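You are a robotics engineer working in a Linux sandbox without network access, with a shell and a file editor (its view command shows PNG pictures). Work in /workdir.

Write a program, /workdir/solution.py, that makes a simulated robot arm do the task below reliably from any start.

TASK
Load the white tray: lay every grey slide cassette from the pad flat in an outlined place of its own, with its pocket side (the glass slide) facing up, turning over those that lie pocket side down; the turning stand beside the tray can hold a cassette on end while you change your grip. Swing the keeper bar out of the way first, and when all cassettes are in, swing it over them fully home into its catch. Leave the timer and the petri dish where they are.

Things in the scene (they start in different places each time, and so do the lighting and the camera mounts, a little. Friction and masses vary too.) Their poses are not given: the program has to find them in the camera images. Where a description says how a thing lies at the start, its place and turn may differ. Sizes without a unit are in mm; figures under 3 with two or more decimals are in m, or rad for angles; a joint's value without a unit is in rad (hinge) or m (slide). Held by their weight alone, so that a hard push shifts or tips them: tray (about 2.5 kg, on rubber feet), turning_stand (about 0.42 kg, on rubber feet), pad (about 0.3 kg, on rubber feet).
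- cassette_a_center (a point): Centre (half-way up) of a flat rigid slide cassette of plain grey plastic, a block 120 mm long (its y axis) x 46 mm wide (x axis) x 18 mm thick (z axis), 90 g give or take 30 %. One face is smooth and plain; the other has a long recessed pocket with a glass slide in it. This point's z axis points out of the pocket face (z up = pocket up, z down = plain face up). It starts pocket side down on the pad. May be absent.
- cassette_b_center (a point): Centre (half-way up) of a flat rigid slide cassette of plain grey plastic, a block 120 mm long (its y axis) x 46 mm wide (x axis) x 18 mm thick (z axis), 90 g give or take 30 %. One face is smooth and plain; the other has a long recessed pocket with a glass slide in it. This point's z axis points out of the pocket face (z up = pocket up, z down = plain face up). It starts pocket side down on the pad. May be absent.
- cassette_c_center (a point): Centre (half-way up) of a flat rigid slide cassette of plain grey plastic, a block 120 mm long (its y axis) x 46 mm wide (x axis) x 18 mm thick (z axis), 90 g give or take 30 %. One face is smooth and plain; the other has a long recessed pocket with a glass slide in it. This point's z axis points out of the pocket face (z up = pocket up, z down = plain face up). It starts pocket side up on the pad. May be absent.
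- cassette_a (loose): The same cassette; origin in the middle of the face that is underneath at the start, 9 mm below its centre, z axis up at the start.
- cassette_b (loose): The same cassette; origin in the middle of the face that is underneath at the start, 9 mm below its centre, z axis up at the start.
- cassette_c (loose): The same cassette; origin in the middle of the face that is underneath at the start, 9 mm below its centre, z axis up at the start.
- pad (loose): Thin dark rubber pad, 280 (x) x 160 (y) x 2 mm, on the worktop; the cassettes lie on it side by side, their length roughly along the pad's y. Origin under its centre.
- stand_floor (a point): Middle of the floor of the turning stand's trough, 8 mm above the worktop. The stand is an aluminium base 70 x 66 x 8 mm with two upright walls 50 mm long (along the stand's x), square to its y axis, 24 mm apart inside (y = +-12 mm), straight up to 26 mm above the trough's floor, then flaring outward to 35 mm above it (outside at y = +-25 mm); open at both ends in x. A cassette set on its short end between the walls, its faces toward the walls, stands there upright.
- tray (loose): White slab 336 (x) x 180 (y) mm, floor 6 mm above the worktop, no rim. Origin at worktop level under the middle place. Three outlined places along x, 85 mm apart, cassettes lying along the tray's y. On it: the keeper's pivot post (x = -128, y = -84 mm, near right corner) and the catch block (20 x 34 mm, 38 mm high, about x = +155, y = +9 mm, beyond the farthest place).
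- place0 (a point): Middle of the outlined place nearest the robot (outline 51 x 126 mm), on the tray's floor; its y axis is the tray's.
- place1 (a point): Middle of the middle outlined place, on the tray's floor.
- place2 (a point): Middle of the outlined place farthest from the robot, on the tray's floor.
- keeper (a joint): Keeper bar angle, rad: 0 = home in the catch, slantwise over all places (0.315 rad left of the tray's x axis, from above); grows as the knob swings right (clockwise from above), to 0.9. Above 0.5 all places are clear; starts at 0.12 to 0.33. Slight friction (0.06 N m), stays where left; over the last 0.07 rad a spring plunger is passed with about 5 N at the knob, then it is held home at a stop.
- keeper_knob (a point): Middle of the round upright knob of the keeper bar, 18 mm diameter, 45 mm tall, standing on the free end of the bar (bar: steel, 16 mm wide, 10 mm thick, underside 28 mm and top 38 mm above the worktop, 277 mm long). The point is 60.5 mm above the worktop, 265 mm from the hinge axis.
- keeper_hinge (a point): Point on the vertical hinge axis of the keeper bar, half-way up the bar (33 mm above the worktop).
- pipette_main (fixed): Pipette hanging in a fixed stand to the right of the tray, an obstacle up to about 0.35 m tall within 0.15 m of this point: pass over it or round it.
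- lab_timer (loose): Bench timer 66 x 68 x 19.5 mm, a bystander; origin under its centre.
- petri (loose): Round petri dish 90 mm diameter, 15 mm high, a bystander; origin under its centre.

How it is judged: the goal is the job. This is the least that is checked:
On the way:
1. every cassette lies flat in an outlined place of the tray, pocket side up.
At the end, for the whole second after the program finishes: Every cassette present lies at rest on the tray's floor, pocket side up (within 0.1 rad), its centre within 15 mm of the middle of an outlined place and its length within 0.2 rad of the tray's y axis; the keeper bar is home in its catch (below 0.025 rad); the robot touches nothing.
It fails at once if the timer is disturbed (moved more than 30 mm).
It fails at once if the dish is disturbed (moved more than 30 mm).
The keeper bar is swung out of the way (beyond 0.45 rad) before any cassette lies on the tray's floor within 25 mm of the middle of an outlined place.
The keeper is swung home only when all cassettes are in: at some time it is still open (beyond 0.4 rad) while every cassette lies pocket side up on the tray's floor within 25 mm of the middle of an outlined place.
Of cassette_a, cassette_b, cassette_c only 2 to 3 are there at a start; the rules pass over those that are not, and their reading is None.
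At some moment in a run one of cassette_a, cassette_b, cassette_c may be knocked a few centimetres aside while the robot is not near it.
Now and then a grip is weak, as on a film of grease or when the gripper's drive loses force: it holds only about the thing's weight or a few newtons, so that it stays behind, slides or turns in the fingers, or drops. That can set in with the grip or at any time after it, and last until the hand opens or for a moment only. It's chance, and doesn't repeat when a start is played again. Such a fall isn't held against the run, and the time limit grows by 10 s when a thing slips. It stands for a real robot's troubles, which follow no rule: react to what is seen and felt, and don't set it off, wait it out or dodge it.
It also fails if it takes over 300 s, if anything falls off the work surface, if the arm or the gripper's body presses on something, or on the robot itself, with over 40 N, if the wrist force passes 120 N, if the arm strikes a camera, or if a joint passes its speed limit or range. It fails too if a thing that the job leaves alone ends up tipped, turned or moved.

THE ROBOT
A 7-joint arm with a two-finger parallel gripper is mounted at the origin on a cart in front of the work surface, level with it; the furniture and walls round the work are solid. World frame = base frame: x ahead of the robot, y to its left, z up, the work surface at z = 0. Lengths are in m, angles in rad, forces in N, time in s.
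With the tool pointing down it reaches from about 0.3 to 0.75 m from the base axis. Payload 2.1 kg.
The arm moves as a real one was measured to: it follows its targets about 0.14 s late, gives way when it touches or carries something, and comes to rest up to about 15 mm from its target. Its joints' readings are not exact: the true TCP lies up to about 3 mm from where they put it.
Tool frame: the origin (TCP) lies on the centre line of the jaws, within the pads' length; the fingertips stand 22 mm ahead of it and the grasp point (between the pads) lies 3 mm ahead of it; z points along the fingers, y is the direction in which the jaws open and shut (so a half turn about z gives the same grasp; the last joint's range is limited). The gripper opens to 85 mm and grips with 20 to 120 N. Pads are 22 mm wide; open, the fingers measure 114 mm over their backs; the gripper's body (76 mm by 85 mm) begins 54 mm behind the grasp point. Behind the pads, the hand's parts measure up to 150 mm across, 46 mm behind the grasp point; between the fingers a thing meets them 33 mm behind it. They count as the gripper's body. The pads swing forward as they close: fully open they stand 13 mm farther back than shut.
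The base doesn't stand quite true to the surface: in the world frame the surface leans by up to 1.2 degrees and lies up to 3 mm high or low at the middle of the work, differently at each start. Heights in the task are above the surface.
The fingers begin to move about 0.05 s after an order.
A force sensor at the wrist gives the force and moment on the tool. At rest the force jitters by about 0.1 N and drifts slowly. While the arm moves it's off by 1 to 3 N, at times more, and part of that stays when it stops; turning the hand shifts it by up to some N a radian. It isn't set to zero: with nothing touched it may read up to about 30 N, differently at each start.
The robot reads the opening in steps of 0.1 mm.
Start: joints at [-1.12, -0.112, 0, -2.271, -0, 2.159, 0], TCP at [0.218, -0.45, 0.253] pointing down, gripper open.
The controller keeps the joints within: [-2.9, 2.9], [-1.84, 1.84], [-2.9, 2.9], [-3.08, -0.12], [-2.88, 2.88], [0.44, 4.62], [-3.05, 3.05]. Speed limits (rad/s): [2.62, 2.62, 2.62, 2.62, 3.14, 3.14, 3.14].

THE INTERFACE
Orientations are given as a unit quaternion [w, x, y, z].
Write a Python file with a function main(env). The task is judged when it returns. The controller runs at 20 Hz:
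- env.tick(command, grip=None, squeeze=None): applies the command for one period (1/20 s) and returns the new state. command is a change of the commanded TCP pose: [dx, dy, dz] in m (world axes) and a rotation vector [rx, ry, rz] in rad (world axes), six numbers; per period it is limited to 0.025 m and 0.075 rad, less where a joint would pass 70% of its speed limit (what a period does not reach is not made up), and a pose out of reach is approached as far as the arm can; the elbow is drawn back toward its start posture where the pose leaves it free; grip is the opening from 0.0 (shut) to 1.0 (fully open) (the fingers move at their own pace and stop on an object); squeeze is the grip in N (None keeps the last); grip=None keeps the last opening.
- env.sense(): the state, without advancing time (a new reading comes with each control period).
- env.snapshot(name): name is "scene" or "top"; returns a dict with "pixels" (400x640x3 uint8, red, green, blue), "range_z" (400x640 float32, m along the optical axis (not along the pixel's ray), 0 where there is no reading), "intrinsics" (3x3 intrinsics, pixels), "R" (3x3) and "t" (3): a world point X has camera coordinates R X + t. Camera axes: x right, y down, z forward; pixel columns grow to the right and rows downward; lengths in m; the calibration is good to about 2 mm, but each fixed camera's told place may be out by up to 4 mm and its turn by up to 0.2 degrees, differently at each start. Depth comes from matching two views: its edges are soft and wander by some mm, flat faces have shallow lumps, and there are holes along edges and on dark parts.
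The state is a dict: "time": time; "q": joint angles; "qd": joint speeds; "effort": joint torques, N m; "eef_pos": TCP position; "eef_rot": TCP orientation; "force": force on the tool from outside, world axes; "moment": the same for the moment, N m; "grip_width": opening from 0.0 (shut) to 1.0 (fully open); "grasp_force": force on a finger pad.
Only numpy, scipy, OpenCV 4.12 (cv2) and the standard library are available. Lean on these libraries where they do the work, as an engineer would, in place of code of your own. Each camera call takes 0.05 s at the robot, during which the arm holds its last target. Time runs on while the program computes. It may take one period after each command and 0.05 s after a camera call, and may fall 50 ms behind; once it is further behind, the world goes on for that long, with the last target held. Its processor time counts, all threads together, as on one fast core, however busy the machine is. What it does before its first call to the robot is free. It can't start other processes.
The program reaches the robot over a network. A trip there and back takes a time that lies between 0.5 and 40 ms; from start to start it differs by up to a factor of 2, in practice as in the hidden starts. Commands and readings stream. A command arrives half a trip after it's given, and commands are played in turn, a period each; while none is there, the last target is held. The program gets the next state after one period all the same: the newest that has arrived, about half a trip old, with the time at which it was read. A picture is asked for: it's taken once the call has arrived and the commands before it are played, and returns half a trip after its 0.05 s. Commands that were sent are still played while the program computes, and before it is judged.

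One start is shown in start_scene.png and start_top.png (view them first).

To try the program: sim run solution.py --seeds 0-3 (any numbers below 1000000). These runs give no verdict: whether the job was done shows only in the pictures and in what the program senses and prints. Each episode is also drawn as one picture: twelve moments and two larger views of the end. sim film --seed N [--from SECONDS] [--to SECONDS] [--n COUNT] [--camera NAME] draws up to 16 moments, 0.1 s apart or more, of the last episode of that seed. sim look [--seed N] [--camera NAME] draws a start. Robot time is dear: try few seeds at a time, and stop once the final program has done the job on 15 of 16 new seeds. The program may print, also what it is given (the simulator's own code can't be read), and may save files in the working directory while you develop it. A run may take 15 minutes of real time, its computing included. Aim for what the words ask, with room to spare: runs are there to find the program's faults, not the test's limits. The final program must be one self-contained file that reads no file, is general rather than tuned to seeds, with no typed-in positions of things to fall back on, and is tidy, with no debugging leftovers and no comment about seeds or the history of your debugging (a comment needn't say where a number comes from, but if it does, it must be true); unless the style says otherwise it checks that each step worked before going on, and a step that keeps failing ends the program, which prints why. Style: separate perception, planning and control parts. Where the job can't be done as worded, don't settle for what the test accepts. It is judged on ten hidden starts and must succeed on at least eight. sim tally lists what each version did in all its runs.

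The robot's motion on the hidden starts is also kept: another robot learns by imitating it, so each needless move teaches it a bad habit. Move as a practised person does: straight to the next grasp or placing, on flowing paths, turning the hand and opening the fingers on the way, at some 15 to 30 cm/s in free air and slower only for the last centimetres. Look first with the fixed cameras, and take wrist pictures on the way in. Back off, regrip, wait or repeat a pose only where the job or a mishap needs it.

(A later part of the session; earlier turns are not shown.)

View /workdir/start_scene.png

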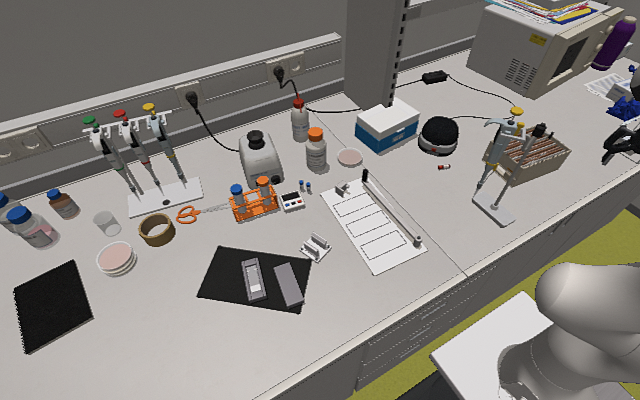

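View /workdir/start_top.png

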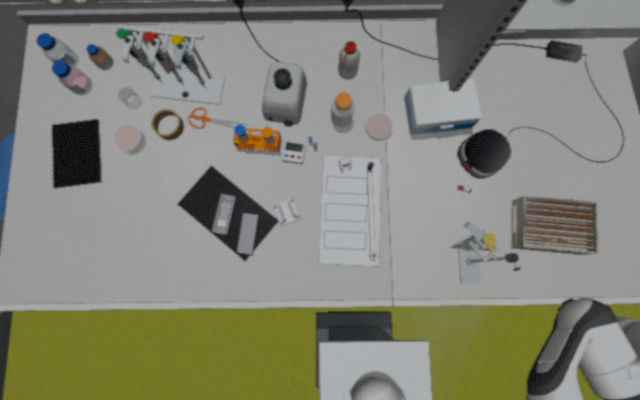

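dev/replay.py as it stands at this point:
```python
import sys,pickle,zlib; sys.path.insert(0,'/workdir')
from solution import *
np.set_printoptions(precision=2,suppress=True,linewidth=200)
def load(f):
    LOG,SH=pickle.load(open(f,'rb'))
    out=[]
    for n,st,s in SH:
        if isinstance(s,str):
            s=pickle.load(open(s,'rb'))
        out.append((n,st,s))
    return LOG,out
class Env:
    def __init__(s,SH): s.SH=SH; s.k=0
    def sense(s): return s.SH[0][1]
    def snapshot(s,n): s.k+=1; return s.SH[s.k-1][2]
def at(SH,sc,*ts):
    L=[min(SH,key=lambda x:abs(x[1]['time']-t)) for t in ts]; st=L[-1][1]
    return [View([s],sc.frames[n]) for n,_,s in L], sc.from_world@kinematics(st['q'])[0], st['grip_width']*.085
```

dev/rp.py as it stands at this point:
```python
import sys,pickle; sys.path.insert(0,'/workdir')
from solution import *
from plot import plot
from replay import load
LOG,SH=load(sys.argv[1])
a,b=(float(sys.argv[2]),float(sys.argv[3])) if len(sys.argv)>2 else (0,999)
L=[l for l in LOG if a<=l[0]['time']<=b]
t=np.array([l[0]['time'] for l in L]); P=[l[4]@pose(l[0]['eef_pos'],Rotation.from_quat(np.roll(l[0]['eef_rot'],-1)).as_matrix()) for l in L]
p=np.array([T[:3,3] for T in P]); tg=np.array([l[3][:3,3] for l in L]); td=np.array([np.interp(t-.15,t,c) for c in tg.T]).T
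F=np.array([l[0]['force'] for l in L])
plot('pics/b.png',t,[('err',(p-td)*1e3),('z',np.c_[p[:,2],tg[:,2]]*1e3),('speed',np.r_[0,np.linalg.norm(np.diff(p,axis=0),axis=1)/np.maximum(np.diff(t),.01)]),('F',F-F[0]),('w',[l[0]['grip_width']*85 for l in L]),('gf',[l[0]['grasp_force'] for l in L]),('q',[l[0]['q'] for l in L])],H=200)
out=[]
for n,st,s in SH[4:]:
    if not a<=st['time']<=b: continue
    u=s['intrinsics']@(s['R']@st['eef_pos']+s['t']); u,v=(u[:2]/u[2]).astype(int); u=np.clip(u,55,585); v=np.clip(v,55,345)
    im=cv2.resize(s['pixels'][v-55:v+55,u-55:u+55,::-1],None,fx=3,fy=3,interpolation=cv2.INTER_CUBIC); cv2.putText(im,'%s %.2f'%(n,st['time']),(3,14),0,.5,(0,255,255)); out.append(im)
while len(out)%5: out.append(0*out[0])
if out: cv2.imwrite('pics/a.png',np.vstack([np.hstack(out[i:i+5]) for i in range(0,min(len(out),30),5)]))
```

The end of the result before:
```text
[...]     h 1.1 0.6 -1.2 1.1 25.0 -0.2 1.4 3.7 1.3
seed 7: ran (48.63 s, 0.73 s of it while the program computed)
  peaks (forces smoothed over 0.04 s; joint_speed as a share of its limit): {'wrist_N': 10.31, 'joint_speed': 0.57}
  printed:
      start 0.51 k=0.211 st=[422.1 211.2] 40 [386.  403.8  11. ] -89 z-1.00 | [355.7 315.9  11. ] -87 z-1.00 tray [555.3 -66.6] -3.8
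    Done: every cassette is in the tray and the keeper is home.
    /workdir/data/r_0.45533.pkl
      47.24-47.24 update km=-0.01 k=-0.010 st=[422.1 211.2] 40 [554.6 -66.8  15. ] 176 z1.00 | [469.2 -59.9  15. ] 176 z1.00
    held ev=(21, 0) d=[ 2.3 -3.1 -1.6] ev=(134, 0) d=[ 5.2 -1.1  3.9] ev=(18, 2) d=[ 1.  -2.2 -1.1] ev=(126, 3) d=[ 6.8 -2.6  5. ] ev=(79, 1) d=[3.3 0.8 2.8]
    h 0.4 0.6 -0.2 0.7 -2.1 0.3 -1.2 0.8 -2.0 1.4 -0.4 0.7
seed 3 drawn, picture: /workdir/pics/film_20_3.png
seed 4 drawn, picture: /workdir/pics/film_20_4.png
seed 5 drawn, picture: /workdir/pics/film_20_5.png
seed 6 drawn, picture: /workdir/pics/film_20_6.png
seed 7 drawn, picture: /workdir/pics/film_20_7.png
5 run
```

```bash
cd /workdir; cat > dev/tr.py <<'E'
from replay import *
for f,a,b in [(sys.argv[i],float(sys.argv[i+1]),float(sys.argv[i+2])) for i in range(1,len(sys.argv),3)]:
    LOG,SH=load(f); sc=Scene(Env(SH)); L=[l for l in LOG if a<=l[0]['time']<=b]; F0=np.mean([l[0]['force'] for l in L[:3]],0); M0=L[0][0]['moment']; print(f)
    for l in L:
        s=l[0]; p=to_local(sc.stand,to_bench(l[4],s['eef_pos'])); t=to_local(sc.stand,l[3][:3,3])
        print('%.2f'%s['time'],(p*1e3).round(1),(t*1e3).round(1),((s['force']-F0)@sc.stand[:3,:3]).round(1),((s['moment']-M0)@sc.stand[:3,:3]).round(2),round(s['grip_width']*85,1),round(s['grasp_force']))
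E
python3 dev/tr.py data/r_0.45526.pkl 12.7 15.6 data/r_0.48763.pkl 20.7 22.0; cut -c1-190 data/r_0.45533.txt | tail -22; python3 dev/rp.py data/r_0.45526.pkl 0 17
```

View /workdir/pics/a.png

```text
data/r_0.45526.pkl
12.74 [ -6.8  22.7 146.7] [ -0.2  15.6 133.8] [-0.2  0.3  0.2] [0. 0. 0.] 43.5 81
12.79 [ -5.9  21.  143.5] [ -0.   15.1 130.1] [-0.5  0.1  0.7] [ 0.04  0.   -0.02] 43.5 81
12.89 [ -4.5  18.7 135. ] [  0.   14.9 128.1] [ 0.7 -0.4 -0.9] [ 0.16  0.01 -0.01] 43.5 81
12.94 [ -4.4  17.6 131. ] [  0.   14.9 127.4] [ 0.9  0.4 -0.3] [ 0.17  0.   -0.01] 43.5 81
12.99 [ -4.2  16.4 127.9] [  0.   14.9 125.7] [-0.   0.1 -0.2] [ 0.16  0.01 -0.  ] 43.5 81
13.04 [ -4.   15.3 125.5] [  0.   14.9 123.6] [-0.4 -0.4  0. ] [0.14 0.01 0.02] 43.5 81
13.09 [ -3.7  14.5 123.7] [  0.   14.9 121.5] [-0.7  0.2 -0.1] [0.14 0.03 0.  ] 43.5 81
13.14 [ -3.4  13.9 122.4] [  0.   14.9 119.4] [-0.3 -0.2 -0.1] [0.13 0.02 0.01] 43.5 81
13.19 [ -3.1  13.6 121.4] [  0.   14.9 117.3] [-0.4 -0.1 -0.3] [0.12 0.03 0.  ] 43.5 81
13.24 [ -2.9  13.5 120.7] [  0.   14.9 115.2] [-0.9 -0.3  0.2] [0.12 0.01 0.02] 43.5 81
13.29 [ -2.5  13.6 120. ] [  0.   14.9 113.1] [-1.2 -0.6  0.4] [ 0.09  0.03 -0.  ] 43.5 81
13.34 [ -2.2  13.9 119.1] [  0.   14.9 110. ] [-0.8 -0.1  1.5] [0.08 0.01 0.  ] 43.5 81
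13.39 [ -2.   14.3 117.5] [  0.   14.9 105.9] [-0.6 -0.3  1. ] [0.08 0.02 0.02] 43.5 81
13.44 [ -1.8  14.6 115.1] [  0.   14.9 101.4] [-0.3 -0.   0.7] [ 0.09  0.01 -0.01] 43.5 81
13.49 [ -1.6  14.9 111.9] [ 0.  14.9 96.9] [0.8 0.1 0.4] [0.1  0.03 0.02] 43.5 81
13.54 [ -1.5  15.  108. ] [ 0.  14.9 93.4] [-1.8 -0.1 -1.3] [0.11 0.02 0.01] 43.5 81
13.59 [ -0.9  14.5 105.9] [ 0.  14.9 90.9] [-4.4  3.4 11.8] [-1.61  0.94 -0.8 ] 43.5 83
13.64 [  0.2  15.7 105.9] [-0.1 14.9 90. ] [-1.6  1.3  7.1] [-0.92  0.42 -0.32] 43.5 82
13.69 [  1.1  16.6 105.6] [-1.  15.6 89.3] [-3.4  1.6 11.9] [-2.02  0.76 -0.57] 43.5 82
13.74 [  1.2  16.6 105.5] [  1.1  16.6 105.6] [-3.   1.5 11.9] [-1.94  0.7  -0.55] 43.5 82
13.79 [  1.2  16.6 105.7] [  1.2  16.6 105.5] [-2.1  0.6  6.8] [-0.98  0.43 -0.34] 43.5 82
14.01 [  1.3  16.5 105.8] [  1.2  16.6 106.3] [-1.8  0.8  5.2] [-0.71  0.37 -0.27] 43.5 82
14.06 [  1.3  16.5 105.8] [  1.2  16.6 107.6] [-1.9  0.9  4.6] [-0.6   0.33 -0.26] 43.5 82
14.11 [  1.3  16.4 105.8] [  1.2  16.6 110. ] [-1.5  0.9  3.6] [-0.38  0.25 -0.18] 43.5 82
14.16 [  1.4  16.4 105.9] [  1.2  16.6 113.5] [-1.2  0.8  2.7] [-0.18  0.18 -0.11] 43.5 82
14.21 [  1.4  16.3 106. ] [  1.2  16.6 117.8] [-1.   0.5  1.1] [ 0.08  0.1  -0.06] 43.5 81
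14.26 [  1.5  16.3 106.2] [  1.2  16.6 122.4] [-0.8  0.4 -0.2] [ 0.22  0.06 -0.03] 43.5 81
14.31 [  1.8  16.3 107. ] [  1.1  16.4 126.2] [-0.1  0.1 -0.5] [ 0.17  0.02 -0.01] 43.5 81
14.36 [  2.2  16.5 108.3] [  0.8  15.9 128.2] [-0.5 -0.1 -0.3] [0.18 0.02 0.01] 43.5 81
14.41 [  2.7  16.8 110.3] [  0.3  15.4 128.1] [-0.3 -0.  -0.1] [ 0.17  0.04 -0.01] 43.5 81
14.52 [  3.7  16.5 116. ] [  0.   14.9 123.6] [-0.5  0.5  1. ] [0.08 0.02 0.  ] 43.5 81
14.57 [  4.3  16.3 117.8] [  0.   14.9 120.6] [-0.5 -0.5  1.1] [0.09 0.02 0.01] 43.5 81
14.62 [  4.6  15.8 118.5] [  0.   14.9 118.5] [-0.4 -0.3  0.9] [0.07 0.02 0.03] 43.5 81
14.67 [  4.5  15.2 118.5] [  0.   14.9 116.4] [-0.6 -0.3  0.3] [0.11 0.02 0.  ] 43.5 81
14.72 [  4.1  14.7 118.2] [  0.   14.9 114.3] [-0.8  0.3  0.6] [0.1  0.01 0.01] 43.5 81
14.77 [  3.3  14.3 117.7] [  0.   14.9 112.2] [-0.6  0.3  0.4] [0.1  0.01 0.01] 43.5 81
14.82 [  2.2  13.9 116.9] [  0.   14.9 110.1] [-0.8 -0.1  0.8] [0.1  0.02 0.02] 43.5 81
14.87 [  1.1  13.6 115.5] [  0.   14.9 107. ] [-1.2 -0.2  0.8] [ 0.09  0.04 -0.01] 43.5 81
14.92 [  0.4  13.7 113.4] [  0.   14.9 102.9] [-1.4 -0.6  0. ] [ 0.08  0.03 -0.01] 43.5 81
14.97 [ -0.   14.  110.5] [ 0.  14.9 98.4] [-0.7  0.8  0.7] [ 0.08  0.03 -0.01] 43.5 81
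15.02 [ -0.3  14.3 106.8] [ 0.  14.9 94.6] [-1.5  1.3  2. ] [ 0.21  0.06 -0.04] 43.5 82
15.07 [ -0.1  14.7 105.9] [ 0.  14.9 91.7] [-3.7  2.6  9.7] [-1.04  0.75 -0.66] 43.5 82
15.12 [ -0.1  15.7 105.9] [-0.  14.9 90.4] [-0.9  1.3  8. ] [-1.12  0.17 -0.14] 43.5 82
15.17 [ -0.2  16.  105.7] [-0.6 15.4 89.7] [-1.   1.9 11.7] [-1.77  0.23 -0.18] 43.5 82
15.22 [ -0.2  15.9 105.6] [-0.6 15.4 89. ] [-2.1  2.5 13.2] [-1.93  0.4  -0.33] 43.5 82
15.27 [ -0.2  15.7 105.6] [ -0.2  15.9 105.6] [-2.3  2.7 13.4] [-1.91  0.49 -0.38] 43.5 82
15.32 [ -0.2  15.8 105.7] [ -0.2  15.7 105.6] [-2.6  2.1  9.7] [-1.34  0.56 -0.45] 43.5 82
15.37 [ -0.1  16.  105.8] [ -0.2  15.8 105.7] [-1.6  1.2  6.9] [-0.93  0.4  -0.31] 43.5 82
15.58 [ -0.2  16.1 105.8] [ -0.1  16.  106.5] [-1.7  1.1  6. ] [-0.79  0.35 -0.28] 43.5 82
data/r_0.48763.pkl
20.70 [  1.8  28.9 148.8] [  0.4  19.1 139.9] [-0.4 -0.1  0.4] [0. 0. 0.] 44.0 82
20.75 [  1.5  25.4 146.4] [  0.2  17.3 136.8] [0.3 0.3 0.5] [ 0.03 -0.03  0.02] 44.0 82
20.80 [  1.2  22.5 143.6] [  0.1  16.1 133.4] [ 0.1 -0.2 -0.9] [ 0.02 -0.04  0.04] 44.0 82
20.85 [  0.9  20.2 140.5] [  0.   15.5 129.9] [0.2 0.5 0.7] [ 0.03 -0.06  0.03] 44.0 82
20.95 [  0.1  17.5 133.5] [ -0.   15.3 125.4] [ 2.1  0.3 -0.2] [ 0.09 -0.11  0.07] 44.0 82
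21.00 [ -0.5  17.  130.1] [ -0.   15.3 120.9] [ 0.5  0.5 -0.1] [ 0.08 -0.11  0.07] 44.0 82
21.05 [ -1.4  16.7 126.5] [  0.   15.3 116.4] [-0.1 -0.1 -0.4] [ 0.11 -0.11  0.05] 44.0 82
21.10 [ -2.4  16.6 122.8] [  0.   15.3 111.9] [ 1.2 -0.6  0.3] [ 0.1  -0.09  0.04] 44.0 82
21.15 [ -3.   16.4 119. ] [  0.   15.3 107.4] [ 0.3  0.9 -1. ] [ 0.12 -0.09  0.05] 44.0 82
21.20 [ -3.1  16.  115.1] [  0.   15.3 104.4] [ 0.4  0.6 -1.4] [ 0.15 -0.08  0.06] 44.0 82
21.25 [ -3.   15.4 111.5] [  0.   15.3 102.3] [ 1.9  1.1 -1. ] [ 0.11 -0.09  0.06] 44.0 82
21.30 [ -2.8  14.7 108.2] [  0.   15.3 100.2] [ 1.4  0.6 -1.1] [ 0.11 -0.11  0.06] 44.0 82
21.35 [ -1.9  13.5 107.4] [ 0.  15.3 97.1] [-1.   4.6  8.2] [-0.63  0.52 -0.42] 44.0 83
21.40 [ -0.8  13.9 107.5] [ 0.  15.3 95.5] [0.2 1.9 5.4] [-0.63  0.16 -0.15] 44.0 83
21.45 [ -0.3  14.  107.4] [-0.4 16.1 94.8] [-0.4  1.9  7.4] [-0.99  0.32 -0.27] 44.0 83
21.50 [ -0.2  14.2 107.3] [-0.4 16.1 94.1] [-0.7  2.1  8.1] [-1.17  0.41 -0.34] 44.0 83
21.55 [ -0.2  14.3 107.2] [-0.5 16.3 93.4] [-2.   2.5 10.7] [-1.48  0.64 -0.5 ] 44.0 83
21.60 [ -0.1  14.5 107.1] [-0.8 16.4 92.7] [-2.5  2.3 11.9] [-1.76  0.7  -0.55] 44.0 83
21.65 [  0.   14.7 106.9] [-1.3 16.8 92. ] [-2.3  3.1 13.4] [-2.03  0.79 -0.6 ] 44.0 83
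21.70 [  0.2  14.9 106.9] [  0.   14.7 106.9] [-2.1  3.  12.4] [-1.97  0.77 -0.61] 44.0 83
21.75 [  0.3  15.  107.1] [  0.2  14.9 106.9] [-0.8  1.2  6.6] [-1.    0.32 -0.25] 44.0 83
21.91 [  0.3  15.1 107.1] [  0.3  15.  107.7] [-0.3  1.3  5.8] [-0.92  0.23 -0.21] 44.0 83
21.96 [  0.3  15.  107.1] [  0.3  15.  109. ] [-0.1  1.5  4.5] [-0.65  0.22 -0.2 ] 44.0 83
  24.27-25.07 descend h=0.3 off=[-1.3 -0.5]
  27.63-27.63 held_pose same ev=(18, 2) d=[ 1.  -2.2 -1.1]
  27.63-28.83 descend h=-1.2 off=[0.6 0.3]
  28.93-28.93 next_transfer tray open 82 g=[  0.  -13.9  14.5] from [422.8 211.5  68. ]
  31.03-31.03 update km=0.633 k=0.607 st=[422.1 211.2] 40 [470.1 -61.   15. ] 176 z1.00 | [422.8 211.5  68. ] -140 z-0.00
  31.03-31.78 descend h=0.8 off=[-0.7  1.6]
  34.89-34.89 held_pose same ev=(126, 3) d=[ 6.8 -2.6  5. ]
  34.89-35.69 descend h=-2.0 off=[-0.7 -0.2]
  35.84-35.84 update km=9 k=0.607 st=[422.1 211.2] 40 [554.6 -66.8  15. ] 176 z1.00u | [434.6 -67.9  15. ] 178 z1.00
  35.84-35.84 next_transfer tray open 66 g=[ 0.  -3.3 15.1] from [434.6 -67.9  15. ]
  37.32-37.32 update km=9 k=0.607 st=[422.1 211.2] 40 [554.6 -66.8  15. ] 176 z1.00 | [434.6 -67.9  15. ] 178 z1.00
  37.32-37.92 descend h=1.4 off=[-1.6  0.4]
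  39.32-39.32 held_pose same ev=(79, 1) d=[3.3 0.8 2.8]
  39.32-40.17 descend h=-0.4 off=[-1.3  1.1]
  40.33-40.33 update km=9 k=0.607 st=[422.1 211.2] 40 [554.6 -66.8  15. ] 176 z1.00 | [469.2 -59.9  15. ] 176 z1.00
  42.42-43.38 descend h=0.7 off=[-1.7  0.1]
  43.48-43.48 update km=0.627 k=0.607 st=[422.1 211.2] 40 [554.6 -66.8  15. ] 176 z1.00 | [469.2 -59.9  15. ] 176 z1.00
  43.83-45.03 crank False
  45.03-46.18 crank False
  47.24-47.24 update km=-0.01 k=-0.010 st=[422.1 211.2] 40 [554.6 -66.8  15. ] 176 z1.00 | [469.2 -59.9  15. ] 176 z1.00
Done: every cassette is in the tray and the keeper is home.
/workdir/data/r_0.45533.pkl
```

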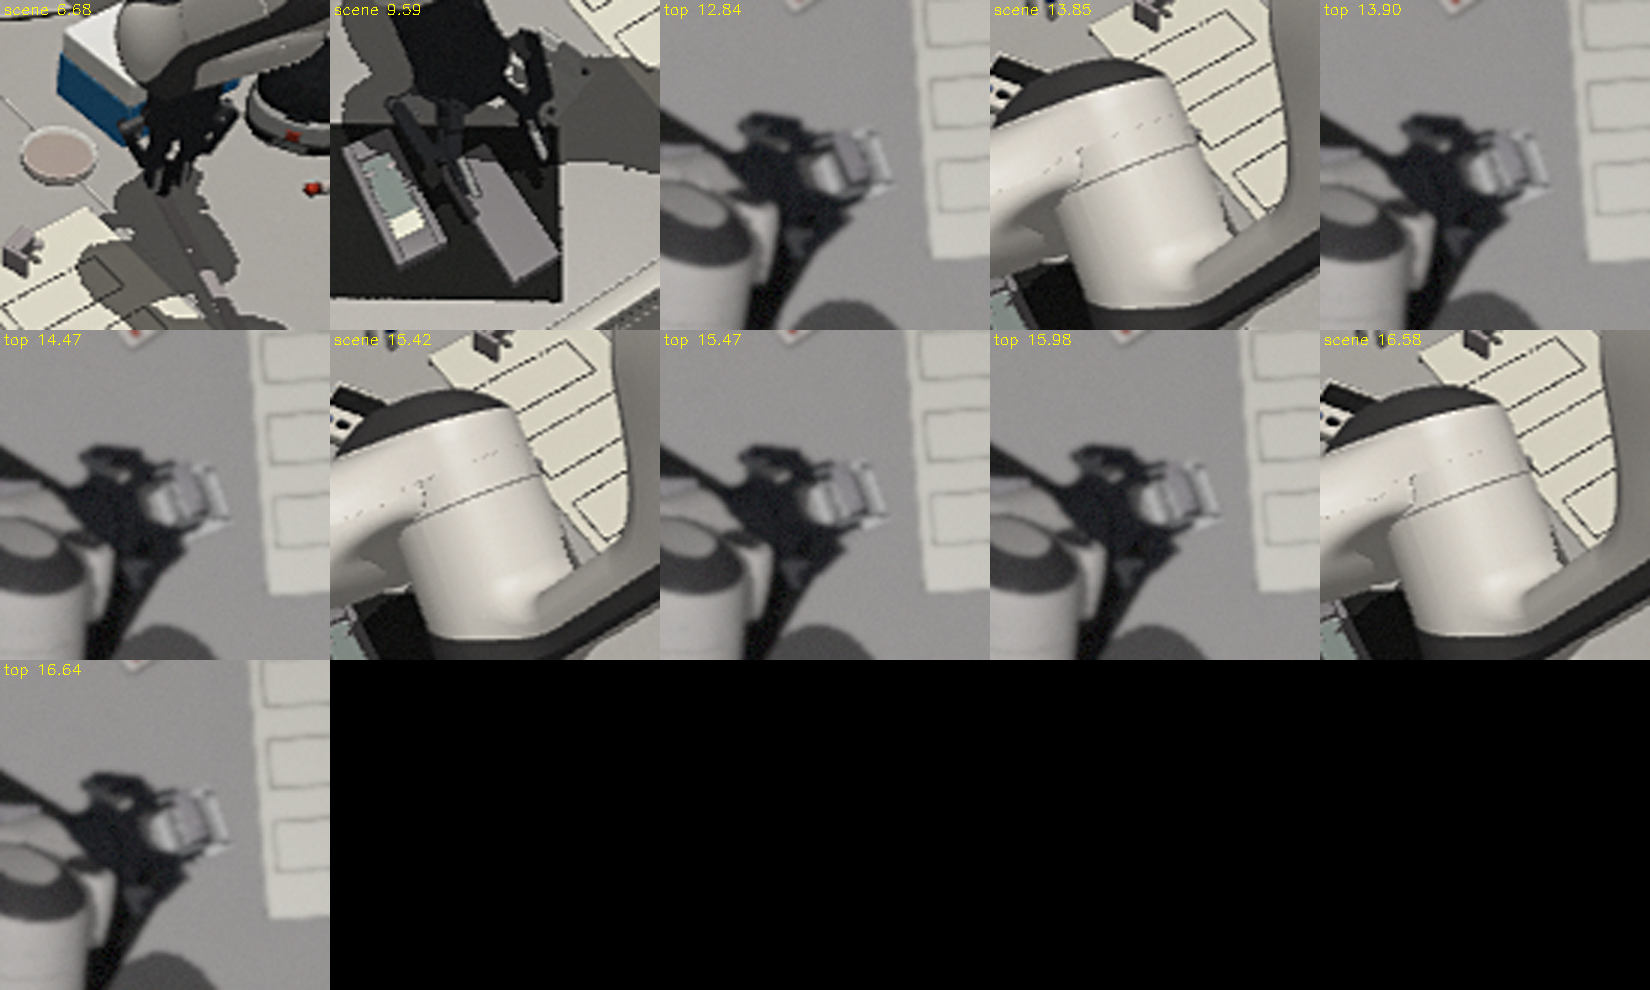

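```bash
cd /workdir; cat > dev/t3.py <<'E'
from replay import *
import glob,re
for f in sorted(glob.glob('data/r_*.pkl')):
    LOG,SH=load(f); sc=Scene(Env(SH)); T=np.array([l[0]['time'] for l in LOG]); print(f)
    for n,st,s in SH[4:]:
        k=np.searchsorted(T,st['time']-.02)-1; pre=LOG[k][0]; tool=sc.from_world@kinematics(pre['q'])[0]; post=sc.from_world@kinematics(st['q'])[0]
        p=to_local(sc.stand,tool[:3,3])
        if np.hypot(*p[:2])>.04 or p[2]<.08: continue
        V=[View([s],sc.frames[n])]; pts=to_local(sc.stand,sc.loose_points(V,hand_solid(pre['grip_width']*.085).at(tool),.3))
        if pre['grasp_force']>5 and n=='top':
            Lt=inverse(sc.stand)@tool; g=grasp_from(-Z,Y,np.pi/4,.008,.002)
            c=[Lt@inverse(g@F) for F in(np.eye(4),HALF_TURN)]; c=max(c,key=lambda c:abs(c[2,1])); top=to_bench(c,.06*Y)
            q=pts[(abs(pts[:,2]-top[2])<.010)&(abs(pts[:,1]-top[1])<.022)&(abs(pts[:,0]-top[0])<.035)]
            F=CASSETTE_MODEL.fit(sc.stand@c,to_bench(sc.stand,pts),V,np.eye(6)[:,:3],(.004,.003,.003))
            nxt=[l for l in LOG[k:k+45] if l[0]['grasp_force']>5]; zs=[to_local(sc.stand,to_bench(l[4],l[0]['eef_pos'])) for l in nxt]; e=min(zs,key=lambda z:z[2])
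            print('  held %.2f n=%d cen'%(st['time'],len(q)),((q.mean(0)-top)*1e3).round(1),'fit',((to_local(sc.stand,F[:3,3])-c[:3,3])*1e3).round(1),'moved',((to_local(sc.stand,post[:3,3])-p)*1e3).round(1),'end',(e*1e3).round(1))
        elif pre['grasp_force']<1 and n=='scene':
            c=sc.stand@pose(.068*Z,turn(np.pi/2*X)); F=CASSETTE_MODEL.fit(c,to_bench(sc.stand,pts),V,sliding(c)); print('     standing',(to_local(sc.stand,F[:3,3])*1e3).round(1))
E
python3 dev/t3.py
```

```text
data/r_0.44656.pkl
  held 20.48 n=48 cen [-1.   3.7 -1.6] fit [-1.4  2.4 -0.9] moved [ 0.3 -1.3 -3.4] end [ 0.9 14.5 77. ]
     standing [ 1.6  0.7 68. ]
  held 35.58 n=36 cen [ 0.5  0.5 -1.5] fit [ 2.9 -1.3 -1.3] moved [-0.8 -2.  -4.1] end [ 0.3 13.9 81.3]
     standing [ 0.1 -1.7 68. ]
data/r_0.45526.pkl
  held 12.84 n=47 cen [ 1.6 -3.5 -1.6] fit [-1.5 -1.3 -0.4] moved [ 1.  -1.3 -4. ] end [  1.2  16.6 105.5]
  held 13.90 n=41 cen [ 1.9 -4.7 -2. ] fit [ 0.7 -5.6 -1.3] moved [ 0.  -0.2  0.1] end [ -0.2  15.9 105.6]
  held 14.47 n=34 cen [-0.4 -4.7 -1.3] fit [-2.6 -4.9 -0.6] moved [ 0.5 -0.   3. ] end [ -0.7  16.8 105.5]
  held 15.47 n=42 cen [ 1.  -2.3 -1.2] fit [-0.4 -3.5 -0.3] moved [-0.   0.1 -0. ] end [ -0.7  16.8 105.5]
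  held 15.98 n=45 cen [-0.8 -3.  -2.7] fit [-0.8 -3.5 -1.1] moved [ 0.1 -0.1  2. ] end [ -0.7  16.8 105.5]
  held 16.64 n=39 cen [-2.2 -2.3 -2.8] fit [-2.1 -4.3 -1.6] moved [-0.2  0.3 -0.3] end [ -0.7  16.8 105.5]
  held 17.09 n=46 cen [-1.2 -2.8 -2.4] fit [-0.1 -5.1 -2.1] moved [ 0.1 -0.1  2. ] end [ -0.6  14.7 105.6]
  held 17.75 n=35 cen [ 2.3 -3.6 -1. ] fit [-1.6 -3.6 -0.8] moved [ 0.  -0.2  0. ] end [ -1.4  14.9 105.6]
  held 18.26 n=34 cen [-2.9 -2.1 -0.9] fit [ 1.  -4.4  0.3] moved [0.2 0.  2.1] end [ -1.4  14.9 105.6]
  held 18.92 n=36 cen [-1.2 -4.5 -2.3] fit [-3.6 -2.9 -1. ] moved [ 0.  -0.2  0. ] end [ -2.6  17.1 100.1]
  held 19.42 n=45 cen [-2.3 -3.8 -1.2] fit [-0.5 -4.8 -0.8] moved [-0.   0.   1.8] end [ -2.6  17.1 100.1]
  held 20.07 n=54 cen [-0.6 -3.6 -1.4] fit [-1.1 -3.6 -0.5] moved [ 0.  -0.3  0. ] end [ -2.6  17.1 100.1]
  held 20.63 n=34 cen [-0.7 -3.2 -1.5] fit [ 1.5 -3.8 -1.3] moved [ 0.1 -0.1  2.7] end [ -2.6  17.1 100.1]
  held 21.28 n=41 cen [-2.6 -1.  -1.5] fit [-1.9 -2.2 -0.6] moved [-0.1  0.6 -1.2] end [-2.1 16.4 97. ]
  held 21.84 n=32 cen [ 1.3 -5.2 -0.3] fit [-1.7 -4.   0.5] moved [0.5 0.  4.6] end [-2.1 16.4 97. ]
  held 22.50 n=38 cen [-0.4 -4.  -2.4] fit [-1.9 -3.4 -1. ] moved [-0.1  0.2 -0.2] end [-2.1 16.4 97. ]
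  held 23.06 n=40 cen [ 0.2 -3.8 -2.8] fit [-1.1 -6.2 -1. ] moved [ 0.2 -0.1  2.7] end [-2.1 16.4 97. ]
  held 23.67 n=37 cen [-1.9 -2.5 -5.7] fit [-5.  -1.1 -5.7] moved [-1.   0.1 -4.7] end [-2.1 16.4 97. ]
  held 24.23 n=42 cen [-2.3 -4.  -2.1] fit [-0.6 -4.3 -0.9] moved [ 0.4 -0.4  5.3] end [ -1.9  15.5 105.1]
data/r_0.45533.pkl
  held 12.99 n=62 cen [-1.2  0.4 -0.4] fit [-2.7  0.2  0.1] moved [ 0.2 -0.9 -3.6] end [ 0.5 14.7 81.7]
     standing [-2.3 -1.5 68. ]
  held 27.63 n=58 cen [-3.   2.2 -0.5] fit [-1.3 -0.7  0.1] moved [-1.3 -2.3 -2.8] end [ 0.7 14.6 80.7]
     standing [-3.5 -0.6 68. ]
data/r_0.45633.pkl
  held 20.92 n=40 cen [-3.9 -1.2 -3.1] fit [-0.6  0.2 -2.6] moved [-0.1 -2.7 -3.4] end [ 0.1 13.9 83.5]
     standing [-1.5 -3.1 68. ]
data/r_0.46827.pkl
  held 21.22 n=28 cen [-1.8  3.2 -6.3] fit [-4.4  3.7 -6.9] moved [-1.9 -2.5 -4.3] end [ 0.2 14.1 85.4]
     standing [-7.1  1.1 68. ]
data/r_0.48056.pkl
  held 18.36 n=36 cen [-1.   1.6 -1.8] fit [ 0.3  2.5 -0.5] moved [-0.8 -2.3 -4. ] end [ 0.1 12.2 82.1]
     standing [-1.  -0.7 68. ]
  held 32.98 n=32 cen [-0.4  0.2 -0.9] fit [ 1.2  2.  -0.2] moved [-2.1 -2.4 -4.2] end [-2.6 13.4 82.9]
     standing [-2.1 -1.  68. ]
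data/r_0.48400.pkl
  held 19.56 n=49 cen [-0.1  2.9 -2.6] fit [ 1.2 -1.3 -2. ] moved [ 0.1 -1.5 -4.9] end [ 1.4 15.  83. ]
     standing [-0.2 -0.1 68. ]
data/r_0.48763.pkl
  held 20.90 n=51 cen [-2.8 -4.9 -2. ] fit [-0.4 -3.1 -1. ] moved [-0.3 -1.6 -3.5] end [-4.5 16.  81.7]
  held 21.86 n=43 cen [-0.7 -1.1 -1.1] fit [ 1.5 -0.4 -0.7] moved [ 0.   0.1 -0. ] end [-4.5 16.  81.7]
  held 22.36 n=43 cen [-1.1 -1.2 -2.1] fit [ 1.   0.7 -1.6] moved [0.4 0.  2.1] end [-4.5 16.  81.7]
     standing [-3.1 -0.2 68. ]
```

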